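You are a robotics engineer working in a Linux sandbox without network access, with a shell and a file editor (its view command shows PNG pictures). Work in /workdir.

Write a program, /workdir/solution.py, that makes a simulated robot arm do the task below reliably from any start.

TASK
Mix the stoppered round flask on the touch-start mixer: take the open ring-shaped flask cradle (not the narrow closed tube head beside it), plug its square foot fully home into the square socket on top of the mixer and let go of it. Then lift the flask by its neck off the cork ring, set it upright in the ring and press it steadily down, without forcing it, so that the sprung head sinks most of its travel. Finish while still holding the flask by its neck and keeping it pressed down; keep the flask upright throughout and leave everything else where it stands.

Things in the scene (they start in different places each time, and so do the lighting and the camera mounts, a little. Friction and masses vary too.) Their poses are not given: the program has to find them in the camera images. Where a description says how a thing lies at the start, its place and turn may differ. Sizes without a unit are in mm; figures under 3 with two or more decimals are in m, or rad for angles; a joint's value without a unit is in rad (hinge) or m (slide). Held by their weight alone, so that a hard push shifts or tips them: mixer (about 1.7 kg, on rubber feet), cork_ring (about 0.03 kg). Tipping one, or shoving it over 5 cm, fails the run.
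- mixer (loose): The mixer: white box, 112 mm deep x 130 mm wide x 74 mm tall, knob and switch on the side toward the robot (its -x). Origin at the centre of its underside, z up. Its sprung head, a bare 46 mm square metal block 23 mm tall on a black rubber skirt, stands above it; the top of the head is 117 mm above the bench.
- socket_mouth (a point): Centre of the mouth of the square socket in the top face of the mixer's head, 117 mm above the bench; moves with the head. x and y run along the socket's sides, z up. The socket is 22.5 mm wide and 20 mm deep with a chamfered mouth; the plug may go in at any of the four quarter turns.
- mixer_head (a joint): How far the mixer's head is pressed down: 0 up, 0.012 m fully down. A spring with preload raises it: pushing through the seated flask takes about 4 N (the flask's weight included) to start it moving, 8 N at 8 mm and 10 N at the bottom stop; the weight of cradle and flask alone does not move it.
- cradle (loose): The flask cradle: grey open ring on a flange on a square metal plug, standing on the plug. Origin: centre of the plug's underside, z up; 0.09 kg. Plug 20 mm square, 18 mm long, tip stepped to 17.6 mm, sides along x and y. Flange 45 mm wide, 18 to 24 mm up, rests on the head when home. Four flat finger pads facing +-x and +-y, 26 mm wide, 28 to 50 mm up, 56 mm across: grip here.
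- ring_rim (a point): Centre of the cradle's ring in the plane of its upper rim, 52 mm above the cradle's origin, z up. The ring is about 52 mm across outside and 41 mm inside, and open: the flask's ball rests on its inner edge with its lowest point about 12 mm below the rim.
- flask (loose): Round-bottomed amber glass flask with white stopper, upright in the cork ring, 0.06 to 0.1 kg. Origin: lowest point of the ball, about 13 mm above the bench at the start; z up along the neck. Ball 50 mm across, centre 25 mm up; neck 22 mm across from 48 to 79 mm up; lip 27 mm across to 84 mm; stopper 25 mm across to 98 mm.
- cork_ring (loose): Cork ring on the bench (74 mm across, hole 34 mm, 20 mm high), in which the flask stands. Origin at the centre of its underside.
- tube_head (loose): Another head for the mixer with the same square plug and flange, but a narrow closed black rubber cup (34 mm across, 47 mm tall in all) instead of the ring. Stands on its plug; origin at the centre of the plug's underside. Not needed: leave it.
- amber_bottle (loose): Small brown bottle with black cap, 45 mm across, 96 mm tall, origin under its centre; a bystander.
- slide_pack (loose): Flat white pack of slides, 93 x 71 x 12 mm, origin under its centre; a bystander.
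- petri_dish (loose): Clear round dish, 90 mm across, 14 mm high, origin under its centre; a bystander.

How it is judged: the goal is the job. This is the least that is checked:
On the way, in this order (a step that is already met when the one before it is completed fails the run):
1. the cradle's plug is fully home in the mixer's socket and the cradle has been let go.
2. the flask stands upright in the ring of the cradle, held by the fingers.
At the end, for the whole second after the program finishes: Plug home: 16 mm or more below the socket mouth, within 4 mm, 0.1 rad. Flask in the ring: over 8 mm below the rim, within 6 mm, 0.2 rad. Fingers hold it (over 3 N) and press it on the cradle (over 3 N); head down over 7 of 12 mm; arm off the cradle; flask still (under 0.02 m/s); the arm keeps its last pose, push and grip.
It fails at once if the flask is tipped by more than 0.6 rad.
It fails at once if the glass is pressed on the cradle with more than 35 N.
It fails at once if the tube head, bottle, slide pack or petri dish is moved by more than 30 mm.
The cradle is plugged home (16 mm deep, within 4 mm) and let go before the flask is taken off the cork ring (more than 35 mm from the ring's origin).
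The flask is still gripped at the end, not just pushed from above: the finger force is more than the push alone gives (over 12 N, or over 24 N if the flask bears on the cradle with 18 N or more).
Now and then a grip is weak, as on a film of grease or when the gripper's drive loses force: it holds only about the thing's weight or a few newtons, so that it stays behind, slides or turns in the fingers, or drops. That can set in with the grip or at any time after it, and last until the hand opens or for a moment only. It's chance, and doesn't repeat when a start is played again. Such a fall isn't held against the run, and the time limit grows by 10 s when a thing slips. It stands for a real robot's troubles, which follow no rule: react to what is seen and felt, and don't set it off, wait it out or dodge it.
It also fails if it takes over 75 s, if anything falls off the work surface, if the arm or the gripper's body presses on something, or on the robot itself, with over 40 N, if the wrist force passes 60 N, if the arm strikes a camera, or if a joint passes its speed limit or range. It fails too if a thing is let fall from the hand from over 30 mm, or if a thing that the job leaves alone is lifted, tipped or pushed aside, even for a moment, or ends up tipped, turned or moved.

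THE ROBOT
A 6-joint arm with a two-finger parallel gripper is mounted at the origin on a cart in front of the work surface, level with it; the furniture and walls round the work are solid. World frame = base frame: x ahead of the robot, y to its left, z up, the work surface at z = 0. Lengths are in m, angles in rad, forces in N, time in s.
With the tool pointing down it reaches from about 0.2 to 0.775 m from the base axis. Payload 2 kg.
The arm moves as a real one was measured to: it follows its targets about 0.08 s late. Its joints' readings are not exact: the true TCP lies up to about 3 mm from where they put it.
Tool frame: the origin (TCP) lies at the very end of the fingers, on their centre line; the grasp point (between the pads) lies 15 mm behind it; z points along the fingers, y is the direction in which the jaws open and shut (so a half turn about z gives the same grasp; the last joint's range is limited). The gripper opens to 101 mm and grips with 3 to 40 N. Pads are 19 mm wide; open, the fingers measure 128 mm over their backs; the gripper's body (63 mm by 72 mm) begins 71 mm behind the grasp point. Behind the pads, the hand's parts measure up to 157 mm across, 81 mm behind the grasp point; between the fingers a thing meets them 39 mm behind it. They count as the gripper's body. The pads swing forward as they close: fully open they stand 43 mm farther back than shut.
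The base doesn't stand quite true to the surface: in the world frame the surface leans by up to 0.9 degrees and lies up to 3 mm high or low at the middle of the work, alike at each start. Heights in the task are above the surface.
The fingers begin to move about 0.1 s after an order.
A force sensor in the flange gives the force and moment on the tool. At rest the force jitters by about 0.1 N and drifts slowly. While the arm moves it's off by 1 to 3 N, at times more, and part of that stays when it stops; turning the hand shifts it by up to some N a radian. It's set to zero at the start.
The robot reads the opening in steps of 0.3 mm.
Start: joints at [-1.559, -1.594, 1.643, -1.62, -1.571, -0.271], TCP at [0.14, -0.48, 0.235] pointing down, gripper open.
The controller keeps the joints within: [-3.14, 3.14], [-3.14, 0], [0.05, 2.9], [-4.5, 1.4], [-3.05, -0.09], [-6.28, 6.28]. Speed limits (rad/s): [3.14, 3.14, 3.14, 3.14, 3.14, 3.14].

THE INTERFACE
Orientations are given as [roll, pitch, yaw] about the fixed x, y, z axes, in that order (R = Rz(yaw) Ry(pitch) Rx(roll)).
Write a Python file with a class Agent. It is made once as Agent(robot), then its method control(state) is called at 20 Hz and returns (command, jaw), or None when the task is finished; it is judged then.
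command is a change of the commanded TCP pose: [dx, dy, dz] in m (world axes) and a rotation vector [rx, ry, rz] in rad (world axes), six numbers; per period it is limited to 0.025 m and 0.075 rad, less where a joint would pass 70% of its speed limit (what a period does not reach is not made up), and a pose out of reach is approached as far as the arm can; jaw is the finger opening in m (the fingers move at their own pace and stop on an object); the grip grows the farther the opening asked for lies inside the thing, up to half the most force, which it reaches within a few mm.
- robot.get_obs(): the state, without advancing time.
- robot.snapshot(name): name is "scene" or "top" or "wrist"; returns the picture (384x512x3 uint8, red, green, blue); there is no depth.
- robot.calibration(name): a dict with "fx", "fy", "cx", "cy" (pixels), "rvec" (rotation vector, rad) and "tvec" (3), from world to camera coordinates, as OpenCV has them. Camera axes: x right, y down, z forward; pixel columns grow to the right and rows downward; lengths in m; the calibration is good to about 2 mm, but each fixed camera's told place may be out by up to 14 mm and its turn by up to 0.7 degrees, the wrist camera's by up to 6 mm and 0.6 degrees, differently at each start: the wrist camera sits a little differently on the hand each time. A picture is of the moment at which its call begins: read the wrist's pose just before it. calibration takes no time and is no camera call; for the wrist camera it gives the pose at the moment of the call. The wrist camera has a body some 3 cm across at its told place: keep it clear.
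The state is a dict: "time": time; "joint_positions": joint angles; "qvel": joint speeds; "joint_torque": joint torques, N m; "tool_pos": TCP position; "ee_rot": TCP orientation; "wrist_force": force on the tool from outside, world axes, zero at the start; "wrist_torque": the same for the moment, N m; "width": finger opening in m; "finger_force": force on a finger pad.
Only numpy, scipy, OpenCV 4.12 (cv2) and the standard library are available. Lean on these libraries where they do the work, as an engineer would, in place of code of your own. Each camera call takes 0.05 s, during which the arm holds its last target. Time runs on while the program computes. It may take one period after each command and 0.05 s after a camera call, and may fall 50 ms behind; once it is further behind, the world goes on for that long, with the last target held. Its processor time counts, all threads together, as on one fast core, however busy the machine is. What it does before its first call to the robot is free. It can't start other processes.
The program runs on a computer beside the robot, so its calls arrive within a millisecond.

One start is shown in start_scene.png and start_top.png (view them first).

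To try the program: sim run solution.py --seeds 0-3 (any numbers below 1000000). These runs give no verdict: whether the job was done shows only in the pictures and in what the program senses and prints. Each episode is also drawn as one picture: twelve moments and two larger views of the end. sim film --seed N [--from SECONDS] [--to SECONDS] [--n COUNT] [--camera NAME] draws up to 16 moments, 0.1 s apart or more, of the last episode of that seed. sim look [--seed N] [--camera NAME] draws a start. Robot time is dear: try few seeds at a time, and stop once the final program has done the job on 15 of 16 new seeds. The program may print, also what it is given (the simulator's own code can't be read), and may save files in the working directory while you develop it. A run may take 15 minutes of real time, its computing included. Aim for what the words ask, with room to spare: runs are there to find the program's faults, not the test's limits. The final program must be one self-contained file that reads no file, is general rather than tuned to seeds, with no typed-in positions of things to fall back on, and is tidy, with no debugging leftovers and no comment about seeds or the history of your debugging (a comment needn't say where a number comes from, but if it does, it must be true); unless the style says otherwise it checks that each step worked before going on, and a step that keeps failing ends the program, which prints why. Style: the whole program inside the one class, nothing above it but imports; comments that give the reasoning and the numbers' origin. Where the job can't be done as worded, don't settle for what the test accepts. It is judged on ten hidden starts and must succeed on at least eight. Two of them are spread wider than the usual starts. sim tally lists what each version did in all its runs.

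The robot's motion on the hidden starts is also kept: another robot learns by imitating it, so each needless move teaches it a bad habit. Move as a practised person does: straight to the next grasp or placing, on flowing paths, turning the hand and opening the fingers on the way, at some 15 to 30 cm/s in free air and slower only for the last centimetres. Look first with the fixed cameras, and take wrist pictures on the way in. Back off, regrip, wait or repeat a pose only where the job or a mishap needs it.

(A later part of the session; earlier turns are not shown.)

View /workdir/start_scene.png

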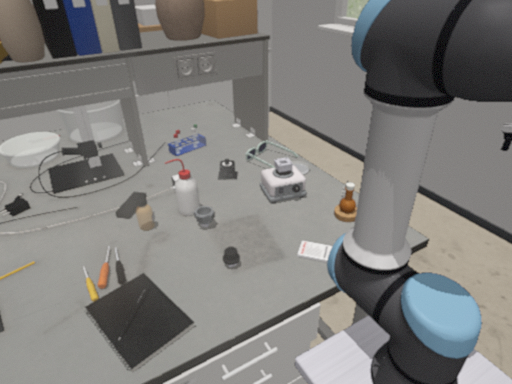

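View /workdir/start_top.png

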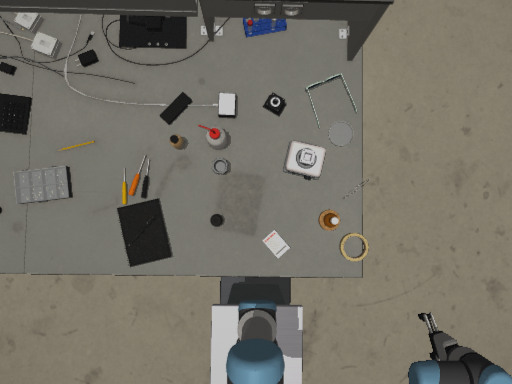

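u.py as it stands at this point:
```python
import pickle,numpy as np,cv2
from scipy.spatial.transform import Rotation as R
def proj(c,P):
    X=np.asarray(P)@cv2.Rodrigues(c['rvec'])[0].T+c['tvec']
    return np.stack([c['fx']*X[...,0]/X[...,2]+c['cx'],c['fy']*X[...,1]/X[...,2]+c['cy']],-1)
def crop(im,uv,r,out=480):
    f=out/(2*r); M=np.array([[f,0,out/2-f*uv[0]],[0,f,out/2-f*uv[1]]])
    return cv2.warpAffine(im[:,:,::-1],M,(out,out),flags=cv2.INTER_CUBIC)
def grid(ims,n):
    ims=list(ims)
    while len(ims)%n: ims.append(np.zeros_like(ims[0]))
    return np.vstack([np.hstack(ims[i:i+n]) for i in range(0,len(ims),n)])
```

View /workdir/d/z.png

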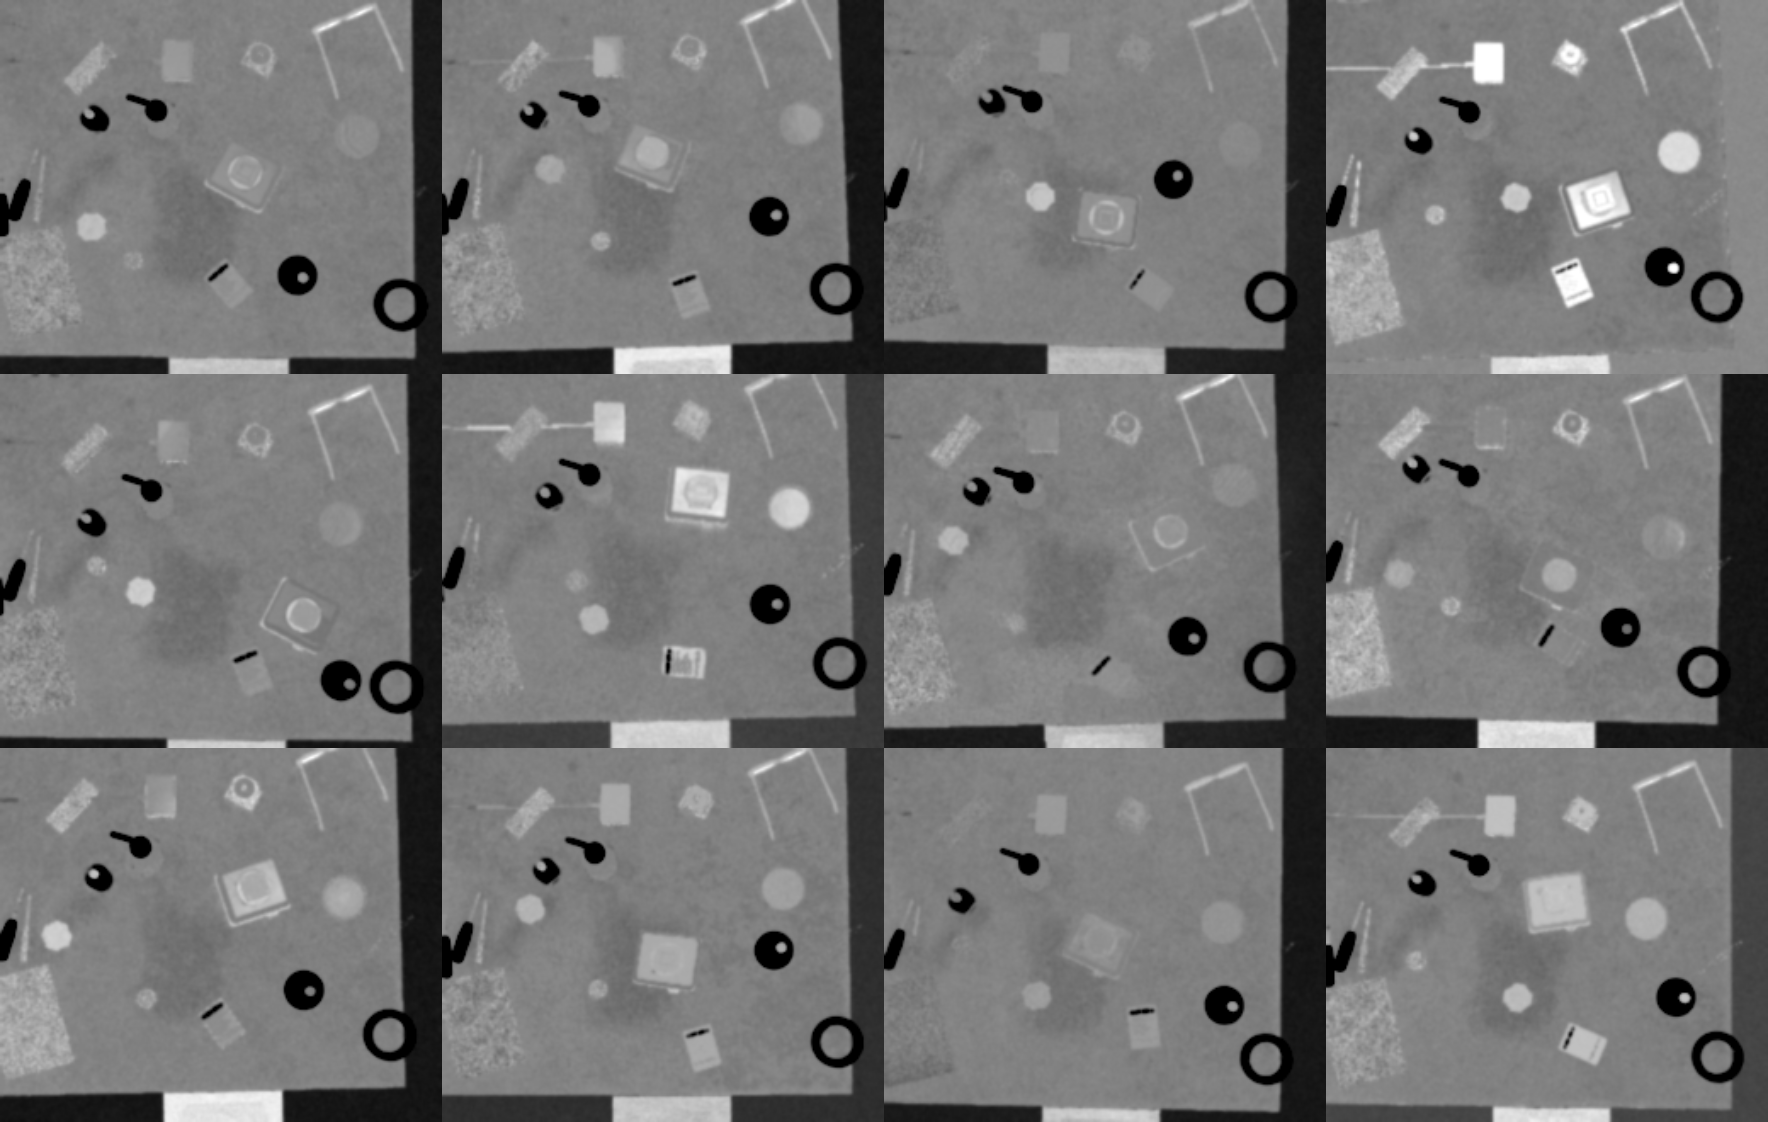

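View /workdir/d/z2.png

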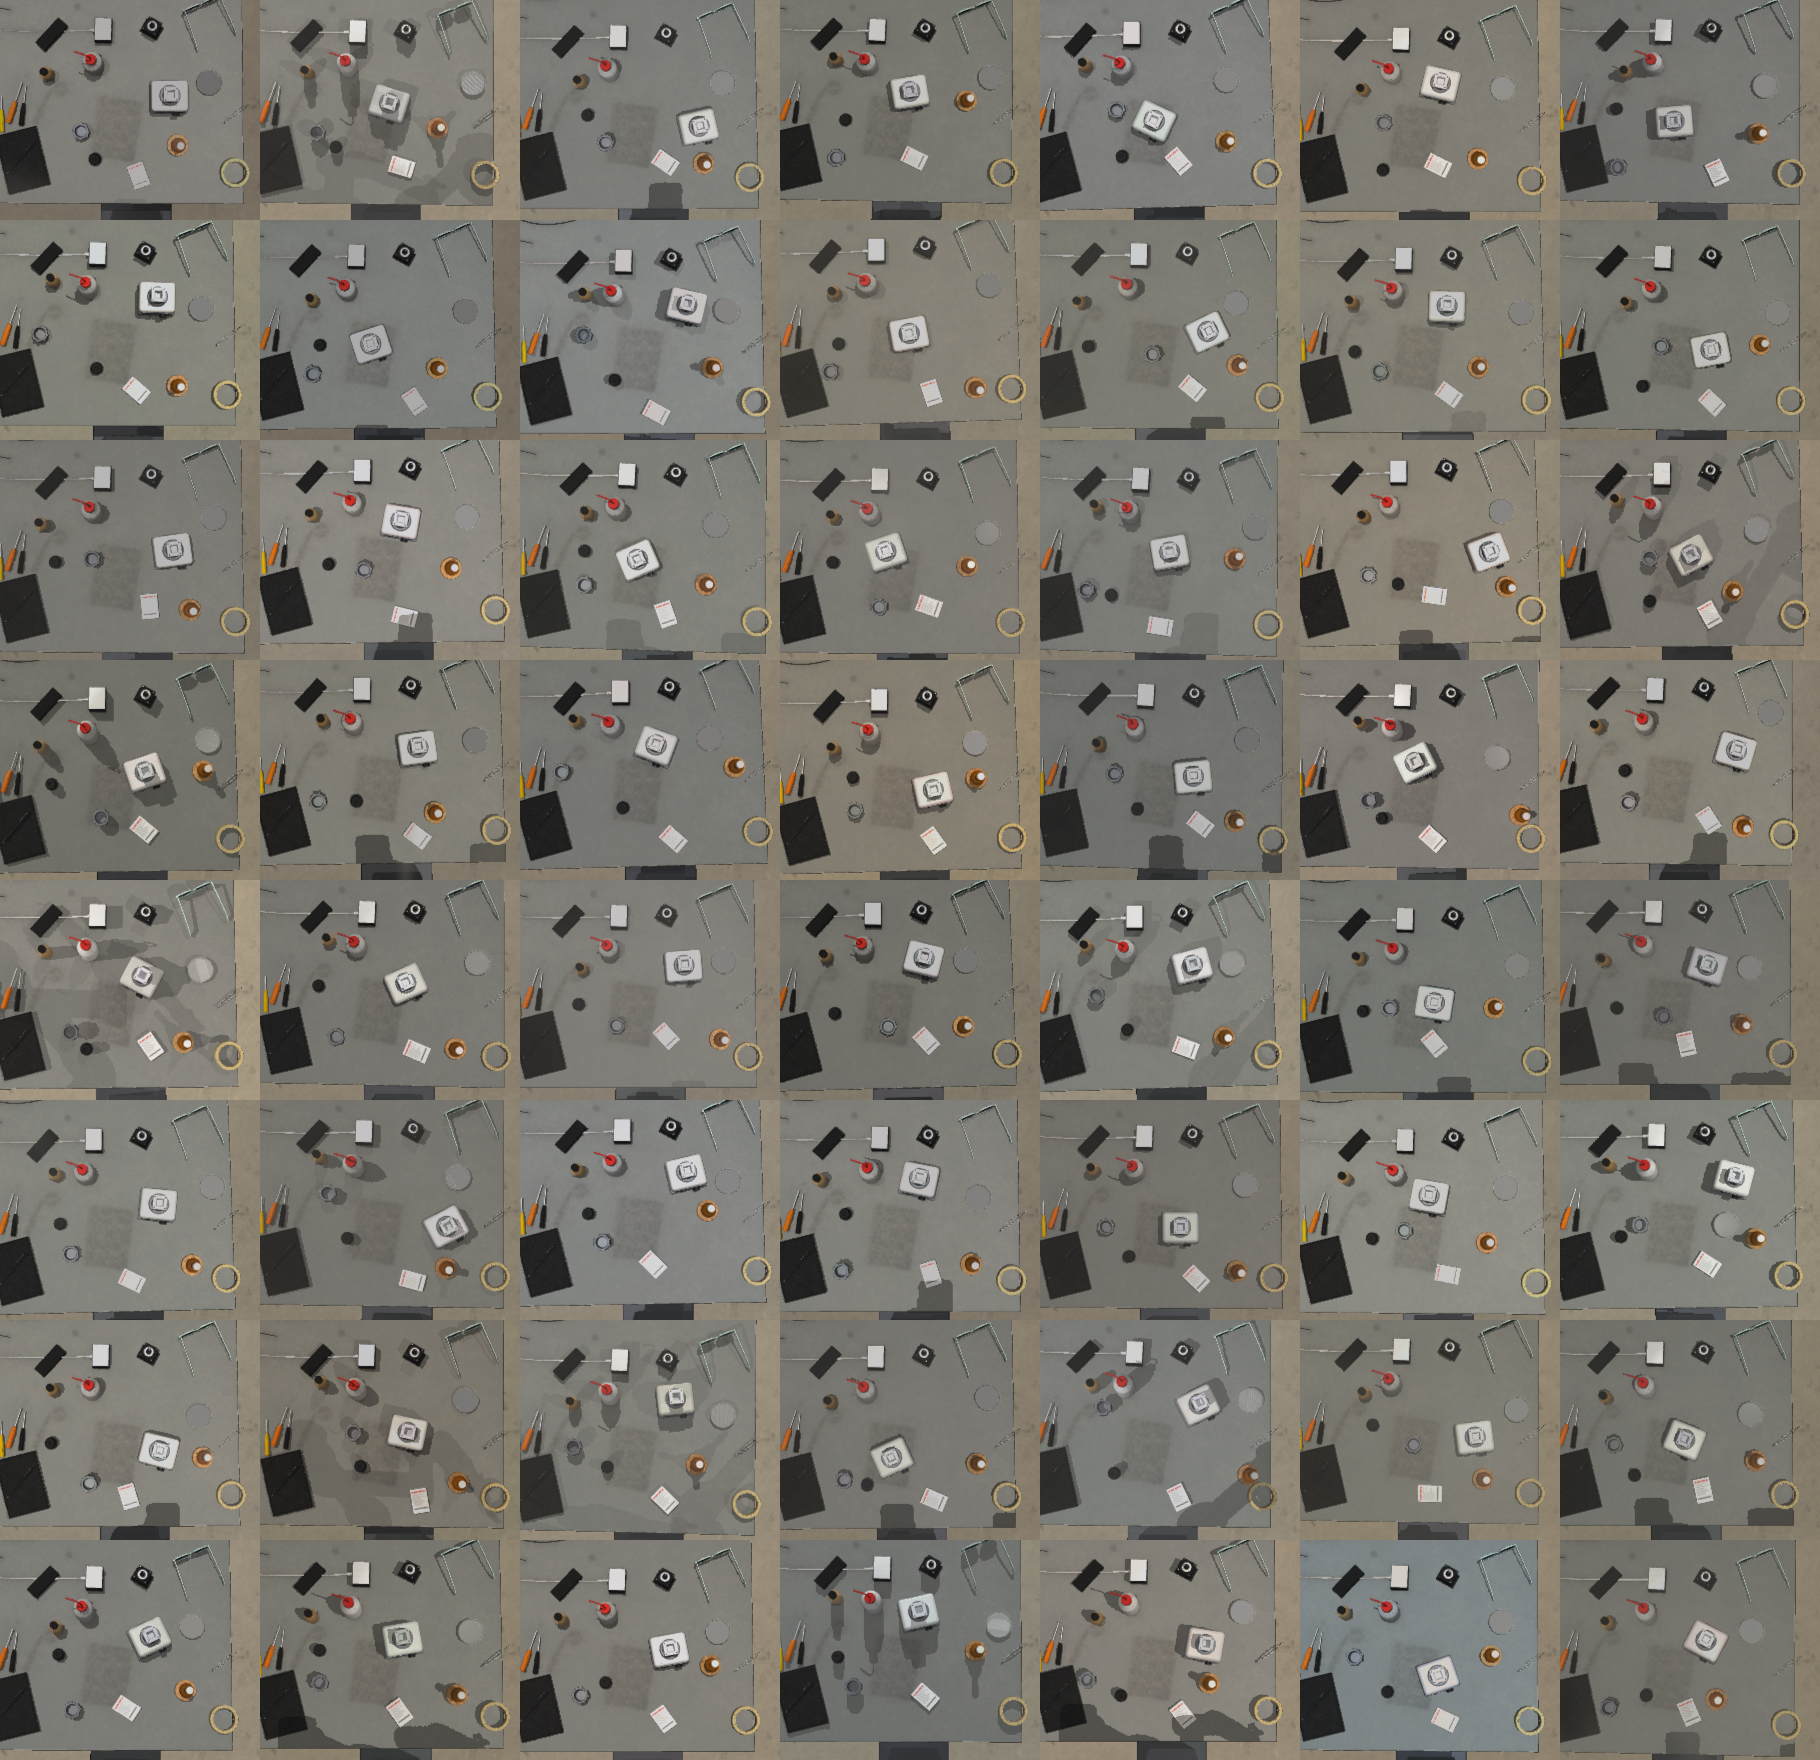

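```bash
cd /workdir; cat > he.py <<'E'
from u import *
from scipy.optimize import least_squares
D,L=pickle.load(open('d/probe2.pkl','rb'))
def pose(st): return R.from_euler('xyz',st['ee_rot']).as_matrix(),st['tool_pos']
def mount(d):
    Rt,p=pose(d[1]); Rc=cv2.Rodrigues(d[2]['rvec'])[0]; return Rt.T@Rc.T, Rt.T@(-Rc.T@d[2]['tvec']-p)
for d in D[::8]: print(d[0],mount(d)[1].round(5),R.from_matrix(mount(d)[0]).as_rotvec().round(5))
Rm,pm=mount(D[0]); K=D[0][2]
def pr(x,st,P):
    Rt,p=pose(st); X=((P-p)@Rt-pm-x[:3])@(R.from_rotvec(x[3:6]).as_matrix()@Rm)
    return np.c_[K['fx']*X[:,0]/X[:,2]+K['cx'],K['fy']*X[:,1]/X[:,2]+K['cy']]
def scr(m):
    a=m[3]+np.pi/4+np.arange(4)*np.pi/2
    return m[:3]+np.c_[np.cos(a),np.sin(a),0*a]*m[4]*2**.5
def blobs(im):
    g=np.log(im.astype('f4').mean(2)+5)
    g=cv2.GaussianBlur(g,(0,0),.8)
    b=cv2.morphologyEx(g,cv2.MORPH_BLACKHAT,cv2.getStructuringElement(cv2.MORPH_ELLIPSE,(9,9)))
    return cv2.GaussianBlur(b,(0,0),1)
S={d[0]:d for d in D}
o=lambda k,pts:(np.array(pts)-240)/4+proj(S[k][2],[.62,-.019,.117])
obs=[(S['mx'][1],o('mx',[[210,151],[361,224],[286,354],[139,288]])),(S['mx2'][1],o('mx2',[[208,126],[400,218],[298,384],[112,301]]))]
best=None
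for sg in (1,-1):
  r=least_squares(lambda m:np.concatenate([(pr(np.zeros(6),s,scr(m))[::sg]-u).ravel() for s,u in obs]),[.62,-.02,.117,0,.017])
  if best is None or r.cost<best.cost: best=r
print(best.x,best.cost); m=best.x; x=np.zeros(6)
for it in range(3):
  obs=[]
  for d in D[:-1]:
    u=pr(x,d[1],scr(m))
    if u.min()<12 or u[:,0].max()>500 or u[:,1].max()>250: continue
    b=blobs(d[3]); q=[]
    for p in u:
        i,j=np.round(p).astype(int); w=b[j-5:j+6,i-5:i+6]; jj,ii=np.unravel_index(w.argmax(),w.shape); i+=ii-5;j+=jj-5
        q.append([i+.5*(b[j,i-1]-b[j,i+1])/(b[j,i-1]+b[j,i+1]-2*b[j,i]),j+.5*(b[j-1,i]-b[j+1,i])/(b[j-1,i]+b[j+1,i]-2*b[j,i])])
    obs.append((d[1],np.array(q),d[0]))
  r=least_squares(lambda z:np.concatenate([(pr(z[:6],s,scr(z[6:]))-u).ravel() for s,u,_ in obs]+[z[:3]/.004*.3,z[3:6]/.007*.3]),np.r_[x,m],loss='soft_l1',f_scale=.5,x_scale=.001)
  x,m=r.x[:6],r.x[6:]; print(x.round(4),m.round(4))
for s,u,t in obs: print(t,s['tool_pos'].round(3),round(s['ee_rot'][2],2),(pr(x,s,scr(m))-u).mean(0).round(2),np.abs(pr(x,s,scr(m))-u).max().round(2))
pickle.dump((R.from_rotvec(x[3:6]).as_matrix()@Rm,pm+x[:3],K),open('d/mount0.pkl','wb'))
E
python3 he.py
python3 -c "
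from u import *
D,L=pickle.load(open('d/probe2.pkl','rb'))
S={d[0]:d for d in D}
P=dict(cr=[.52,.278,.05],mx=[.62,-.019,.117],fl=[.422,-.123,.08])
def ch(im):
    g=np.log(cv2.GaussianBlur(im.astype('f4'),(0,0),.8)+8); b=g[...,2]-g[...,0]; b=np.clip(128+(b-np.median(b))*600,0,255).astype('u1'); return np.dstack([b]*3)
W=[d for d in D if d[0]=='w']
cv2.imwrite('d/z.png',grid([crop(ch(S[k][3]),proj(S[k][2],P[k[:2]]),60) for k in 'cr cr2 cr3 fl2'.split()]+[crop(S['fl'][3],u,60) for u in([130,290],[390,290])]+[crop(W[k][3],[260,245],60) for k in (3,4)],4))
"
```

View /workdir/d/z.png

```text
fl_mv [ 0.09071  0.00145 -0.17321] [-0.32283 -0.31996  1.54739]
fl [ 0.09071  0.00145 -0.17321] [-0.32283 -0.31995  1.5474 ]
mx2_mv [ 0.09071  0.00145 -0.17321] [-0.32284 -0.31994  1.5474 ]
mx3 [ 0.09071  0.00145 -0.17322] [-0.32282 -0.31994  1.5474 ]
cr2_mv [ 0.09071  0.00145 -0.17322] [-0.32282 -0.31995  1.5474 ]
cr3_mv [ 0.09071  0.00145 -0.17321] [-0.32283 -0.31995  1.54738]
w_mv [ 0.09071  0.00145 -0.17322] [-0.32282 -0.31994  1.5474 ]
[ 0.61764722 -0.01771728  0.12234176 -0.4804151   0.01749554] 0.2913976334065125
[ 0.0033 -0.0021 -0.     -0.005  -0.0012 -0.0011] [ 0.6185 -0.0193  0.1194 -0.4836  0.0178]
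[ 0.0033 -0.0021 -0.     -0.005  -0.0012 -0.0011] [ 0.6185 -0.0193  0.1194 -0.4836  0.0178]
[ 0.0033 -0.0021 -0.     -0.005  -0.0012 -0.0011] [ 0.6185 -0.0193  0.1194 -0.4836  0.0178]
mx_mv [ 0.59  -0.045  0.196] -1.57 [-0.02 -0.1 ] 0.24
mx [ 0.6  -0.04  0.2 ] -1.57 [ 0.08 -0.16] 0.26
mx2_mv [ 0.61 -0.03  0.17] -1.57 [0.01 0.09] 0.37
mx2 [ 0.62 -0.02  0.14] -1.57 [-0.02  0.05] 0.24
mx3_mv [ 0.62 -0.02  0.14] -1.53 [-0.01  0.13] 0.5
mx3_mv [ 0.62 -0.02  0.14] -1.34 [-0.01  0.04] 0.31
mx3_mv [ 0.62 -0.02  0.14] -1.02 [0.   0.02] 0.27
mx3_mv [ 0.62 -0.02  0.14] -0.67 [ 0.01 -0.07] 0.36
mx3_mv [ 0.62 -0.02  0.14] -0.33 [-0.03  0.04] 0.23
mx3_mv [ 0.62 -0.02  0.14] -0.09 [-0.   -0.04] 0.33
mx3 [ 0.62 -0.02  0.14] -0.0 [-0.04  0.13] 0.63
cr_mv [ 0.618 -0.014  0.141] -0.04 [0.03 0.11] 0.93
cr_mv [0.605 0.019 0.149] -0.24 [ 0.05 -0.1 ] 0.29
cr_mv [0.585 0.071 0.161] -0.55 [-0.04  0.01] 0.32
```

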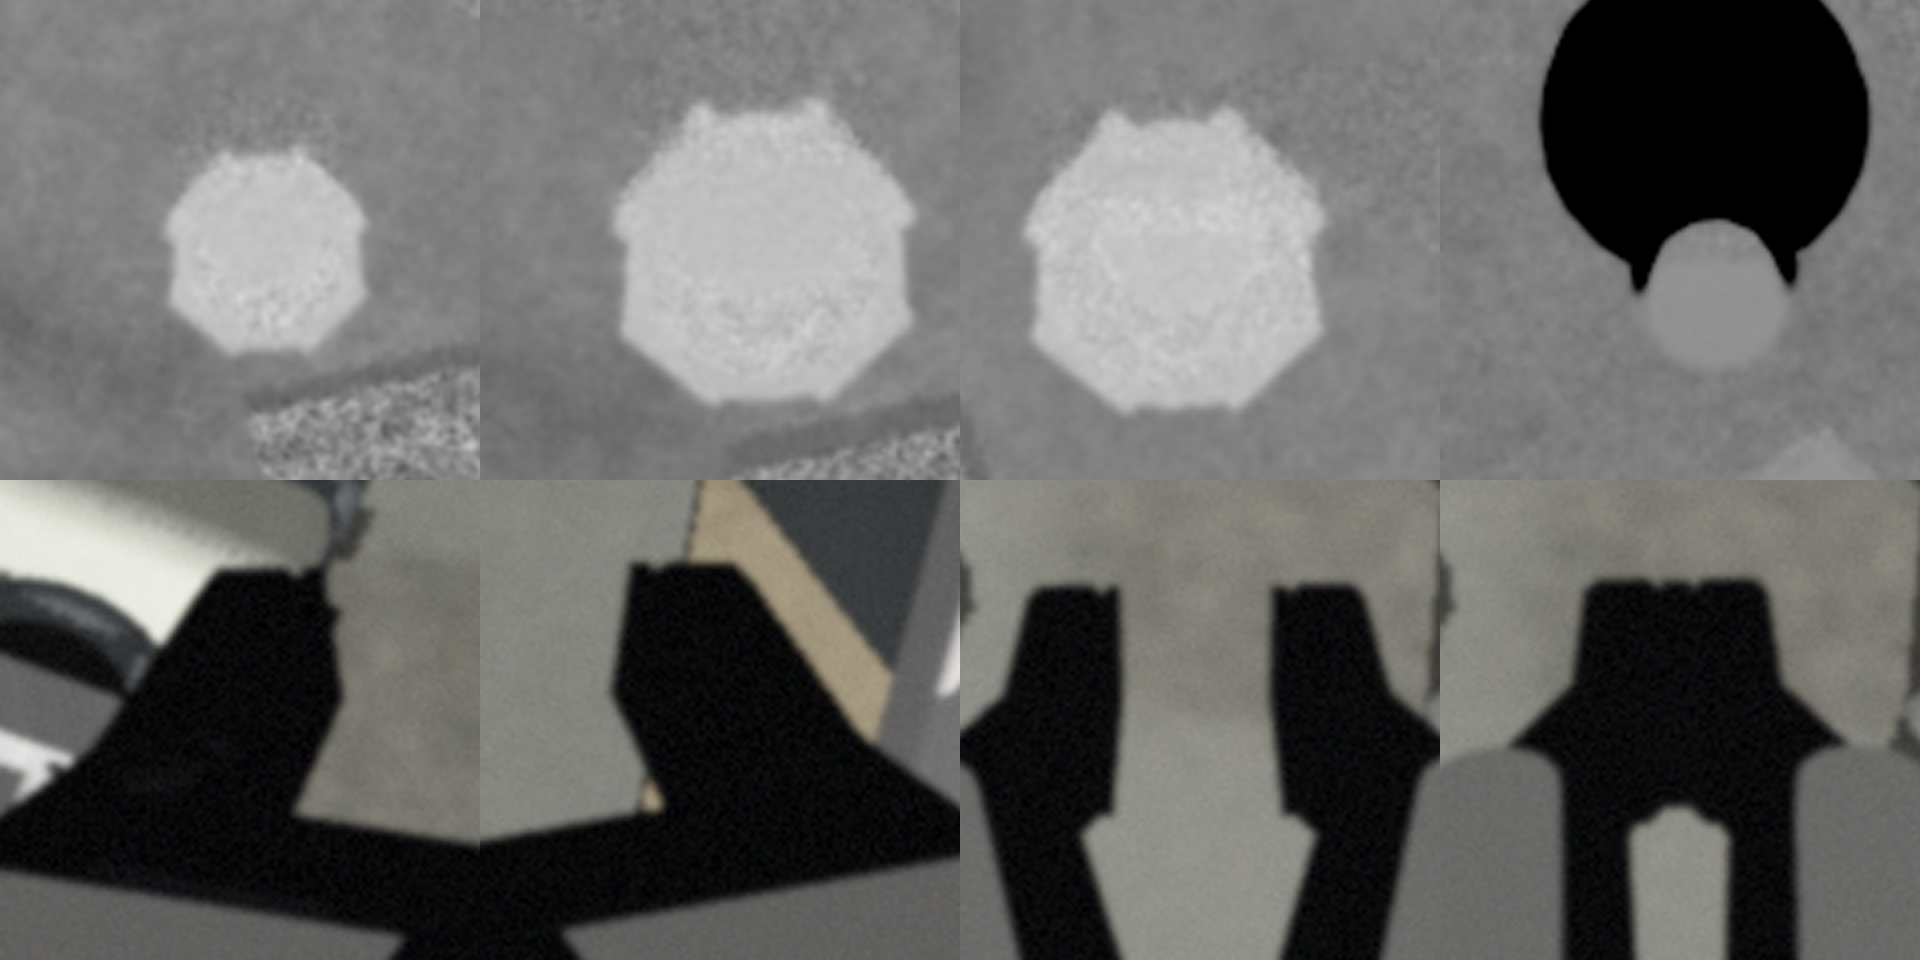

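```bash
cd /workdir; cat > fg.py <<'E'
from u import *
from scipy.ndimage import map_coordinates as mc
D,L=pickle.load(open('d/probe2.pkl','rb'))
Rm,pm,K=pickle.load(open('d/mount0.pkl','rb'))
print(pm)
def ray(u,v): return Rm@np.array([(u-K['cx'])/K['fx'],(v-K['cy'])/K['fy'],1])
st,P=pickle.load(open('d/probe.pkl','rb'))
ims=[(st,P['wrist'][1])]+[(d[1],d[3]) for d in D if d[0]=='w']
cv2.imwrite('d/z.png',cv2.resize(P['wrist'][1][230:,:,::-1],None,fx=3.5,fy=3.5,interpolation=cv2.INTER_CUBIC))
def cross(p):
    hi=np.median(p[:3]); lo=p.min(); m=(hi+lo)/2; i=np.argmax(p<m); return i-1+(p[i-1]-m)/(p[i-1]-p[i])
for st,im in ims[:5]:
    g=im.astype('f4').mean(2); w=st['width']; print('width',w)
    for v in range(212 if w<.07 else 232,325 if w>.07 else 275,4):
        row=g[v]; dk=row<22
        if not dk[100:256].any() or not dk[256:420].any(): continue
        l=256-np.argmax(dk[256::-1]); r=256+np.argmax(dk[256:])
        ul=l+6-cross(row[l+6:l-5:-1]); ur=r-6+cross(row[r-6:r+5])
        a,b=ray(ul,v),ray(ur,v); s=w/(b[1]-a[1]); print('  ',v,((pm+s*(a+b)/2)*1000).round(1))
    u=int(K['cx']+K['fx']*(w/2+.008)/(.15 if w>.09 else .17 if w>.07 else .185)); j=200+np.argmax(g[200:,u]<22); v=j-6+cross(g[j-6:j+5,u]); a=ray(u,v); print(' top',v,(pm+a*(.0095-pm[0])/a[0])*1000)
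E
python3 fg.py
```

View /workdir/d/z.png

```text
[ 0.09401048 -0.00061359 -0.17324425]
width 0.10082
   252 [  9.2  -0.1 -46. ]
   256 [  7.3   0.  -46.5]
   260 [  5.1  -0.1 -46.5]
   264 [  2.7  -0.  -46.2]
   268 [  0.4   0.1 -46.2]
   272 [ -1.8  -0.1 -46.4]
   276 [ -4.2   0.  -46.4]
   280 [ -6.8   0.  -46.1]
   284 [ -8.5   0.2 -46.9]
   288 [ -8.6   0.2 -49.8]
   292 [ -8.9   0.2 -52.2]
   296 [ -8.6   0.1 -55.3]
   300 [ -8.6   0.3 -57.9]
   304 [ -8.8   0.3 -60.2]
   308 [ -8.9   0.3 -62.6]
   312 [ -9.4   0.  -64.5]
   316 [-23.2  -1.6 -52.6]
   320 [-57.8  -1.6 -20.3]
   324 [-128.6   -1.3   46.2]
 top 250.60544228553772 [  9.5         58.79433024 -45.58771953]
width 0.080088
   232 [  2.    2.5 -15.3]
   236 [  1.5   1.6 -18.8]
   240 [  2.1   0.1 -23.9]
   244 [ -0.1   0.  -24.3]
   248 [ -2.5   0.1 -24.5]
   252 [ -5.1   0.1 -24.6]
   256 [ -7.7   0.  -24.5]
   260 [ -8.6   0.2 -27. ]
   264 [ -8.5   0.3 -30.7]
   268 [ -8.8   0.1 -33.8]
   272 [ -8.7   0.2 -37.3]
   276 [ -8.9   0.2 -40.3]
   280 [ -9.    0.1 -43.3]
   284 [ -8.8   0.1 -46.5]
   288 [-10.5  -0.1 -47.4]
   292 [-19.7  -0.2 -39.5]
   296 [-31.7  -0.1 -28.7]
   300 [-46.5   0.2 -15.3]
   304 [-64.1   0.2   0.5]
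   308 [-85.3   0.3  19.6]
   312 [-113.8    0.8   45.3]
   316 [-150.6    1.1   78.5]
   320 [-201.1    1.7  124. ]
   324 [-275.4    2.2  190.9]
 top 227.03278694674373 [  9.5         48.82698192 -23.17419984]
width 0.055948000000000005
   220 [ 14.8  -2.  -25. ]
   224 [  6.1   0.  -13.4]
   228 [  3.6  -0.  -13.5]
   232 [  1.5   0.  -14.3]
   236 [ -1.5   0.  -13.8]
   240 [ -4.2   0.  -13.6]
   244 [ -6.8  -0.  -13.7]
   248 [ -8.4   0.1 -15.5]
   252 [ -8.4   0.1 -19.6]
   256 [ -8.3   0.1 -23.6]
   260 [ -8.3   0.1 -27.4]
   264 [ -8.4   0.1 -30.9]
   268 [ -8.9  -0.  -33.7]
   272 [ -8.5   0.1 -37.5]
 top 217.29710140824318 [  9.5         35.46595934 -11.99764448]
width 0.040044
   216 [ 17.1  -2.  -24.9]
   220 [ 6.3  0.  -9.1]
   224 [ 4.   0.  -9.5]
   228 [ 1.5  0.  -9.8]
   232 [-1.1  0.  -9.9]
   236 [-3.9  0.1 -9.8]
   240 [-7.   0.1 -9.2]
   244 [ -8.    0.1 -11.9]
   248 [ -8.4   0.1 -15.4]
   252 [ -8.5   0.  -19.5]
   256 [ -8.3   0.1 -23.6]
   260 [ -8.5   0.1 -27.1]
   264 [ -8.1   0.1 -31.3]
   268 [ -8.3   0.1 -34.5]
   272 [ -1.    0.5 -47.5]
 top 213.6719999909401 [ 9.5        28.23750602 -7.48127489]
width 0.021868000000000002
   216 [ 8.5  0.  -8.4]
   220 [ 6.3  0.1 -9. ]
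   224 [ 3.2 -0.  -8.2]
   228 [ 1.2 -0.  -9.3]
   232 [-1.9  0.1 -8.5]
   236 [-4.4  0.  -8.9]
   240 [-6.7  0.1 -9.6]
   244 [ -6.3   0.1 -14.5]
   248 [ -6.9   0.1 -17.9]
   252 [ -6.9   0.1 -21.8]
   256 [ -6.8   0.2 -25.8]
   260 [ -6.6   0.1 -29.9]
   264 [ -6.3   0.1 -33.7]
   268 [  4.    0.2 -51.2]
   272 [ 16.   0. -70.]
 top 210.88793098926544 [ 9.5        19.97685912 -3.85991511]
```

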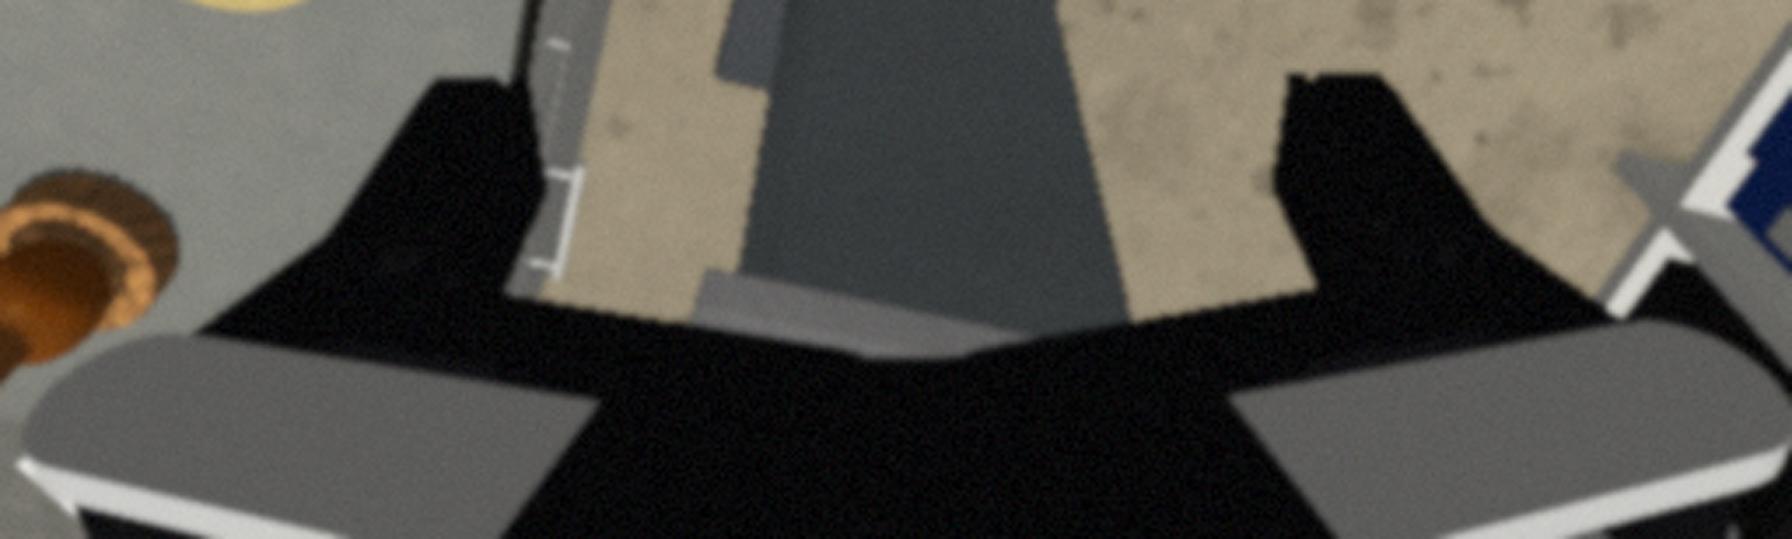

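```bash
cd /workdir; cat > co.py <<'E'
from u import *
import time,sys
st,P=pickle.load(open('d/probe.pkl','rb')); C=P['top'][0]
S=.003
def rect(im,z=.06):
    X,Y=np.meshgrid(np.arange(.15,.87,S),np.arange(-.6,.6,S),indexing='ij')
    uv=proj(C,np.dstack([X,Y,X*0+z])).astype('f4')
    return cv2.remap(im,uv[...,0],uv[...,1],cv2.INTER_LINEAR),X,Y
def ring(f,a,b,sec=None):
    n=int(b/S)+1; x,y=np.mgrid[-n:n+1,-n:n+1]*S; r=np.hypot(x,y)
    k=((r>=a)&(r<=b))
    if sec is not None: k&=np.cos(np.arctan2(y,x)-sec)>.8
    return cv2.filter2D(f,-1,(k/k.sum()).astype('f4'))
def disc(f,r,a,b,k=1):
    return ring(f,0,r)-np.sort([ring(f,a,b,s) for s in np.arange(6)*np.pi/3],0)[-1-k]
def pk(s,X,Y):
    s=s.copy();o=[]
    for _ in range(2):
        i=np.unravel_index(s.argmax(),s.shape); o.append((i,s[i])); s[np.hypot(X-X[i],Y-Y[i])<.06]=-9
    return o
out=[]
for sd in range(80):
    im=cv2.imread(f'looks/top_{sd}.png')[:,:,::-1].copy(); t=time.time()
    m,X,Y=rect(im); L=np.log(m.astype('f4')+8)
    ok=(np.hypot(X,Y)<.8)&(X>.2)
    lum=L.mean(2); lum-=np.median(lum[ok]); blue=L[...,2]-L[...,0]; blue-=np.median(blue[ok])
    warm=np.clip(-blue,0,.6)
    fl=np.where(ok,disc(warm,.033,.045,.056),-9)
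    bright=np.clip(lum,-.1,.5)
    n=30; x,y=np.mgrid[-n:n+1,-n:n+1]*S/1.02; best=[]
    for a in np.arange(12)*np.pi/12:
        p,q=abs(x*np.cos(a)+y*np.sin(a)),abs(-x*np.sin(a)+y*np.cos(a)); r=np.hypot(x,y)
        top=(p<.052)&(q<.061)&(r>.038); outr=(np.maximum(p-.056,q-.065)>.004)&(np.maximum(p-.056,q-.065)<.016); col=(r>.026)&(r<.034)
        k=top/top.sum()-.7*outr/outr.sum()-.3*col/col.sum()
        best.append(cv2.filter2D(bright,-1,k.astype('f4')))
    mx=np.where(ok,np.max(best,0),-9); M=pk(mx,X,Y); F=pk(fl,X,Y)
    free=ok&(np.hypot(X-X[M[0][0]],Y-Y[M[0][0]])>.085)
    gx,gy=cv2.Sobel(lum,-1,1,0,ksize=1),cv2.Sobel(lum,-1,0,1,ksize=1)
    e=np.minimum(np.hypot(gx,gy),.25)
    edge=np.maximum(ring(e,.016,.029)-ring(e,.038,.05)*.5-ring(e,0,.009)*.5,0)
    dark=ring(lum,0,.018)
    cr=np.where(free,np.maximum(disc(np.clip(blue,-.02,.15),.025,.034,.044),0)*edge*np.clip((dark+1.1)/.4,0,1),-9)
    Cc=pk(cr,X,Y)
    print(sd,'%.0fms'%((time.time()-t)*1e3),'mx %.2f %.2f fl %.2f %.2f cr %.4f %.4f'%(M[0][1],M[1][1],F[0][1],F[1][1],Cc[0][1],Cc[1][1]),'dark %.2f'%dark[Cc[0][0]],np.round([X[Cc[1][0]],Y[Cc[1][0]]],2), '<<<' if M[0][1]<1.4*M[1][1] or Cc[0][1]<2.5*Cc[1][1] else '')
    out.append(np.hstack([crop(m,k[0][0][::-1],r,64) for k,r in((M,30),(F,18),(Cc,14))]))
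cv2.imwrite('d/z.png',grid(out,8))
E
python3 co.py
python3 -c "
from u import *
st,P=pickle.load(open('d/probe.pkl','rb'))
def ray(c,u,v):
    Rc=cv2.Rodrigues(c['rvec'])[0]; return -Rc.T@c['tvec'],Rc.T@np.array([(u-c['cx'])/c['fx'],(v-c['cy'])/c['fy'],1])
a,da=ray(P['top'][0],160+370/6,130+30/6); b,db=ray(P['scene'][0],140+218/6,160+35/6)
t=np.linalg.lstsq(np.c_[da,-db],b-a,rcond=None)[0]; print(a+t[0]*da,b+t[1]*db)
"
```

View /workdir/d/z.png

```text
0 190ms mx 0.39 0.14 fl 0.50 0.28 cr 0.0139 0.0012 dark -0.02 [0.4  0.01] 
1 164ms mx 0.43 0.12 fl 0.51 0.28 cr 0.0188 0.0009 dark -0.10 [0.47 0.18] 
2 166ms mx 0.35 0.12 fl 0.50 0.29 cr 0.0063 0.0017 dark -0.12 [0.26 0.1 ] 
3 166ms mx 0.36 0.12 fl 0.50 0.28 cr 0.0118 0.0025 dark 0.15 [ 0.2  -0.03] 
4 166ms mx 0.28 0.09 fl 0.50 0.28 cr 0.0164 0.0023 dark -0.03 [ 0.42 -0.02] 
5 164ms mx 0.27 0.09 fl 0.49 0.28 cr 0.0143 0.0041 dark -0.01 [ 0.42 -0.  ] 
6 167ms mx 0.29 0.09 fl 0.46 0.27 cr 0.0147 0.0012 dark 0.05 [0.2  0.07] 
7 167ms mx 0.34 0.10 fl 0.50 0.29 cr 0.0147 0.0015 dark -0.03 [ 0.4  -0.03] 
8 167ms mx 0.26 0.12 fl 0.48 0.28 cr 0.0207 0.0047 dark 0.10 [ 0.4  -0.02] 
9 168ms mx 0.33 0.11 fl 0.50 0.27 cr 0.0077 0.0019 dark 0.05 [0.39 0.01] 
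10 169ms mx 0.34 0.14 fl 0.48 0.28 cr 0.0084 0.0020 dark -0.04 [0.44 0.21] 
11 168ms mx 0.38 0.14 fl 0.50 0.28 cr 0.0134 0.0008 dark -0.42 [ 0.37 -0.03] 
12 168ms mx 0.37 0.11 fl 0.50 0.28 cr 0.0155 0.0035 dark -0.08 [ 0.26 -0.06] 
13 168ms mx 0.36 0.14 fl 0.48 0.28 cr 0.0102 0.0017 dark -0.01 [0.2  0.05] 
14 171ms mx 0.36 0.11 fl 0.50 0.28 cr 0.0173 0.0013 dark -0.10 [ 0.42 -0.04] 
15 167ms mx 0.29 0.09 fl 0.44 0.27 cr 0.0099 0.0016 dark 0.02 [ 0.38 -0.03] 
16 168ms mx 0.35 0.10 fl 0.50 0.28 cr 0.0149 0.0024 dark -0.05 [ 0.37 -0.05] 
17 166ms mx 0.38 0.12 fl 0.48 0.28 cr 0.0126 0.0026 dark -0.04 [0.56 0.2 ] 
18 169ms mx 0.34 0.15 fl 0.50 0.28 cr 0.0137 0.0013 dark 0.04 [ 0.42 -0.01] 
19 168ms mx 0.30 0.11 fl 0.49 0.27 cr 0.0073 0.0017 dark -0.08 [ 0.38 -0.01] 
20 166ms mx 0.24 0.12 fl 0.39 0.30 cr 0.0079 0.0009 dark -0.46 [0.49 0.23] 
21 169ms mx 0.31 0.10 fl 0.48 0.26 cr 0.0062 0.0014 dark -0.12 [ 0.41 -0.05] 
22 167ms mx 0.30 0.12 fl 0.49 0.27 cr 0.0168 0.0032 dark -0.03 [ 0.38 -0.05] 
23 168ms mx 0.30 0.15 fl 0.50 0.28 cr 0.0073 0.0013 dark -0.35 [0.52 0.23] 
24 167ms mx 0.26 0.09 fl 0.42 0.28 cr 0.0187 0.0016 dark 0.06 [ 0.25 -0.09] 
25 162ms mx 0.26 0.12 fl 0.46 0.26 cr 0.0036 0.0022 dark -0.39 [0.2 0. ] <<<
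26 167ms mx 0.31 0.13 fl 0.47 0.28 cr 0.0094 0.0038 dark -0.02 [0.25 0.11] <<<
27 169ms mx 0.35 0.12 fl 0.50 0.27 cr 0.0180 0.0020 dark -0.06 [ 0.2 -0. ] 
28 168ms mx 0.35 0.11 fl 0.50 0.27 cr 0.0133 0.0009 dark -0.03 [0.52 0.45] 
29 172ms mx 0.35 0.13 fl 0.50 0.27 cr 0.0071 0.0015 dark -0.04 [ 0.41 -0.01] 
30 176ms mx 0.31 0.11 fl 0.49 0.28 cr 0.0069 0.0012 dark -0.23 [ 0.2  -0.02] 
31 174ms mx 0.37 0.12 fl 0.49 0.27 cr 0.0077 0.0025 dark -0.06 [0.26 0.13] 
32 177ms mx 0.28 0.09 fl 0.51 0.28 cr 0.0148 0.0009 dark -0.07 [ 0.37 -0.31] 
33 169ms mx 0.31 0.10 fl 0.51 0.28 cr 0.0098 0.0011 dark -0.29 [ 0.23 -0.09] 
34 169ms mx 0.36 0.10 fl 0.46 0.29 cr 0.0075 0.0030 dark -0.07 [ 0.38 -0.05] <<<
35 172ms mx 0.34 0.11 fl 0.44 0.27 cr 0.0101 0.0024 dark -0.02 [ 0.4  -0.05] 
36 171ms mx 0.30 0.11 fl 0.48 0.28 cr 0.0128 0.0035 dark -0.05 [ 0.38 -0.04] 
37 168ms mx 0.35 0.12 fl 0.50 0.27 cr 0.0176 0.0032 dark -0.03 [0.25 0.12] 
38 173ms mx 0.32 0.10 fl 0.49 0.27 cr 0.0144 0.0015 dark -0.06 [ 0.4  -0.04] 
39 166ms mx 0.31 0.10 fl 0.50 0.27 cr 0.0171 0.0017 dark -0.04 [ 0.39 -0.  ] 
40 162ms mx 0.40 0.14 fl 0.49 0.27 cr 0.0097 0.0013 dark 0.09 [ 0.38 -0.03] 
41 165ms mx 0.33 0.11 fl 0.47 0.28 cr 0.0133 0.0010 dark -0.00 [ 0.41 -0.05] 
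42 167ms mx 0.32 0.11 fl 0.46 0.27 cr 0.0077 0.0013 dark -0.09 [0.34 0.05] 
43 166ms mx 0.31 0.11 fl 0.49 0.28 cr 0.0180 0.0042 dark 0.06 [0.44 0.01] 
44 165ms mx 0.33 0.12 fl 0.50 0.28 cr 0.0083 0.0017 dark -0.25 [0.42 0.17] 
45 165ms mx 0.38 0.14 fl 0.51 0.30 cr 0.0127 0.0010 dark -0.28 [0.24 0.12] 
46 167ms mx 0.33 0.10 fl 0.50 0.27 cr 0.0110 0.0025 dark -0.00 [ 0.38 -0.07] 
47 166ms mx 0.34 0.10 fl 0.51 0.29 cr 0.0129 0.0027 dark 0.06 [0.26 0.09] 
48 167ms mx 0.37 0.14 fl 0.49 0.28 cr 0.0138 0.0028 dark -0.07 [ 0.36 -0.06] 
49 165ms mx 0.37 0.11 fl 0.44 0.26 cr 0.0111 0.0009 dark -0.05 [ 0.41 -0.08] 
50 167ms mx 0.39 0.12 fl 0.40 0.29 cr 0.0098 0.0011 dark -0.07 [0.36 0.01] 
51 167ms mx 0.31 0.10 fl 0.50 0.27 cr 0.0136 0.0028 dark 0.11 [ 0.43 -0.04] 
52 165ms mx 0.29 0.11 fl 0.49 0.30 cr 0.0050 0.0017 dark -0.42 [0.25 0.12] 
53 171ms mx 0.36 0.11 fl 0.50 0.27 cr 0.0105 0.0011 dark -0.02 [ 0.25 -0.1 ] 
54 171ms mx 0.31 0.10 fl 0.46 0.27 cr 0.0114 0.0023 dark -0.01 [ 0.44 -0.03] 
55 165ms mx 0.37 0.12 fl 0.49 0.27 cr 0.0214 0.0017 dark 0.04 [ 0.43 -0.03] 
56 161ms mx 0.38 0.14 fl 0.49 0.29 cr 0.0057 0.0012 dark -0.25 [ 0.41 -0.04] 
57 165ms mx 0.36 0.14 fl 0.50 0.27 cr 0.0126 0.0018 dark 0.04 [0.24 0.1 ] 
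58 161ms mx 0.28 0.10 fl 0.43 0.26 cr 0.0111 0.0028 dark -0.17 [ 0.26 -0.05] 
59 170ms mx 0.29 0.12 fl 0.50 0.28 cr 0.0104 0.0016 dark 0.08 [0.23 0.13] 
60 172ms mx 0.37 0.12 fl 0.48 0.27 cr 0.0067 0.0015 dark -0.12 [ 0.37 -0.06] 
61 173ms mx 0.34 0.12 fl 0.50 0.28 cr 0.0147 0.0010 dark 0.10 [0.26 0.1 ] 
62 172ms mx 0.28 0.11 fl 0.50 0.28 cr 0.0199 0.0016 dark -0.01 [ 0.38 -0.04] 
63 171ms mx 0.31 0.10 fl 0.43 0.26 cr 0.0072 0.0022 dark -0.10 [0.25 0.11] 
64 168ms mx 0.28 0.09 fl 0.50 0.28 cr 0.0141 0.0015 dark 0.04 [ 0.39 -0.04] 
65 163ms mx 0.34 0.12 fl 0.49 0.29 cr 0.0069 0.0016 dark -0.17 [ 0.25 -0.06] 
66 175ms mx 0.34 0.11 fl 0.46 0.28 cr 0.0142 0.0028 dark 0.08 [0.37 0.03] 
67 164ms mx 0.38 0.12 fl 0.50 0.30 cr 0.0057 0.0019 dark -0.21 [ 0.35 -0.07] 
68 165ms mx 0.26 0.13 fl 0.47 0.27 cr 0.0046 0.0013 dark -0.37 [0.29 0.39] 
69 166ms mx 0.32 0.10 fl 0.46 0.28 cr 0.0095 0.0018 dark -0.01 [ 0.37 -0.06] 
70 170ms mx 0.28 0.12 fl 0.36 0.27 cr 0.0071 0.0013 dark -0.21 [0.54 0.46] 
71 169ms mx 0.32 0.11 fl 0.32 0.27 cr 0.0126 0.0018 dark -0.02 [ 0.2  -0.01] 
72 165ms mx 0.35 0.11 fl 0.45 0.27 cr 0.0052 0.0021 dark -0.13 [ 0.26 -0.05] 
73 165ms mx 0.32 0.12 fl 0.49 0.27 cr 0.0112 0.0009 dark -0.04 [0.4  0.03] 
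74 165ms mx 0.36 0.11 fl 0.49 0.27 cr 0.0097 0.0008 dark -0.18 [0.6  0.28] 
75 161ms mx 0.35 0.15 fl 0.50 0.29 cr 0.0106 0.0021 dark 0.01 [ 0.36 -0.02] 
76 160ms mx 0.39 0.11 fl 0.49 0.27 cr 0.0100 0.0025 dark -0.29 [ 0.2  -0.03] 
77 159ms mx 0.27 0.11 fl 0.50 0.30 cr 0.0113 0.0012 dark -0.18 [ 0.72 -0.19] 
78 163ms mx 0.30 0.12 fl 0.53 0.28 cr 0.0120 0.0047 dark 0.01 [ 0.24 -0.07] 
79 165ms mx 0.35 0.10 fl 0.44 0.26 cr 0.0072 0.0009 dark -0.11 [0.38 0.03] 
[0.73698124 0.15073961 0.12918787] [0.73135053 0.13719892 0.12698821]
```

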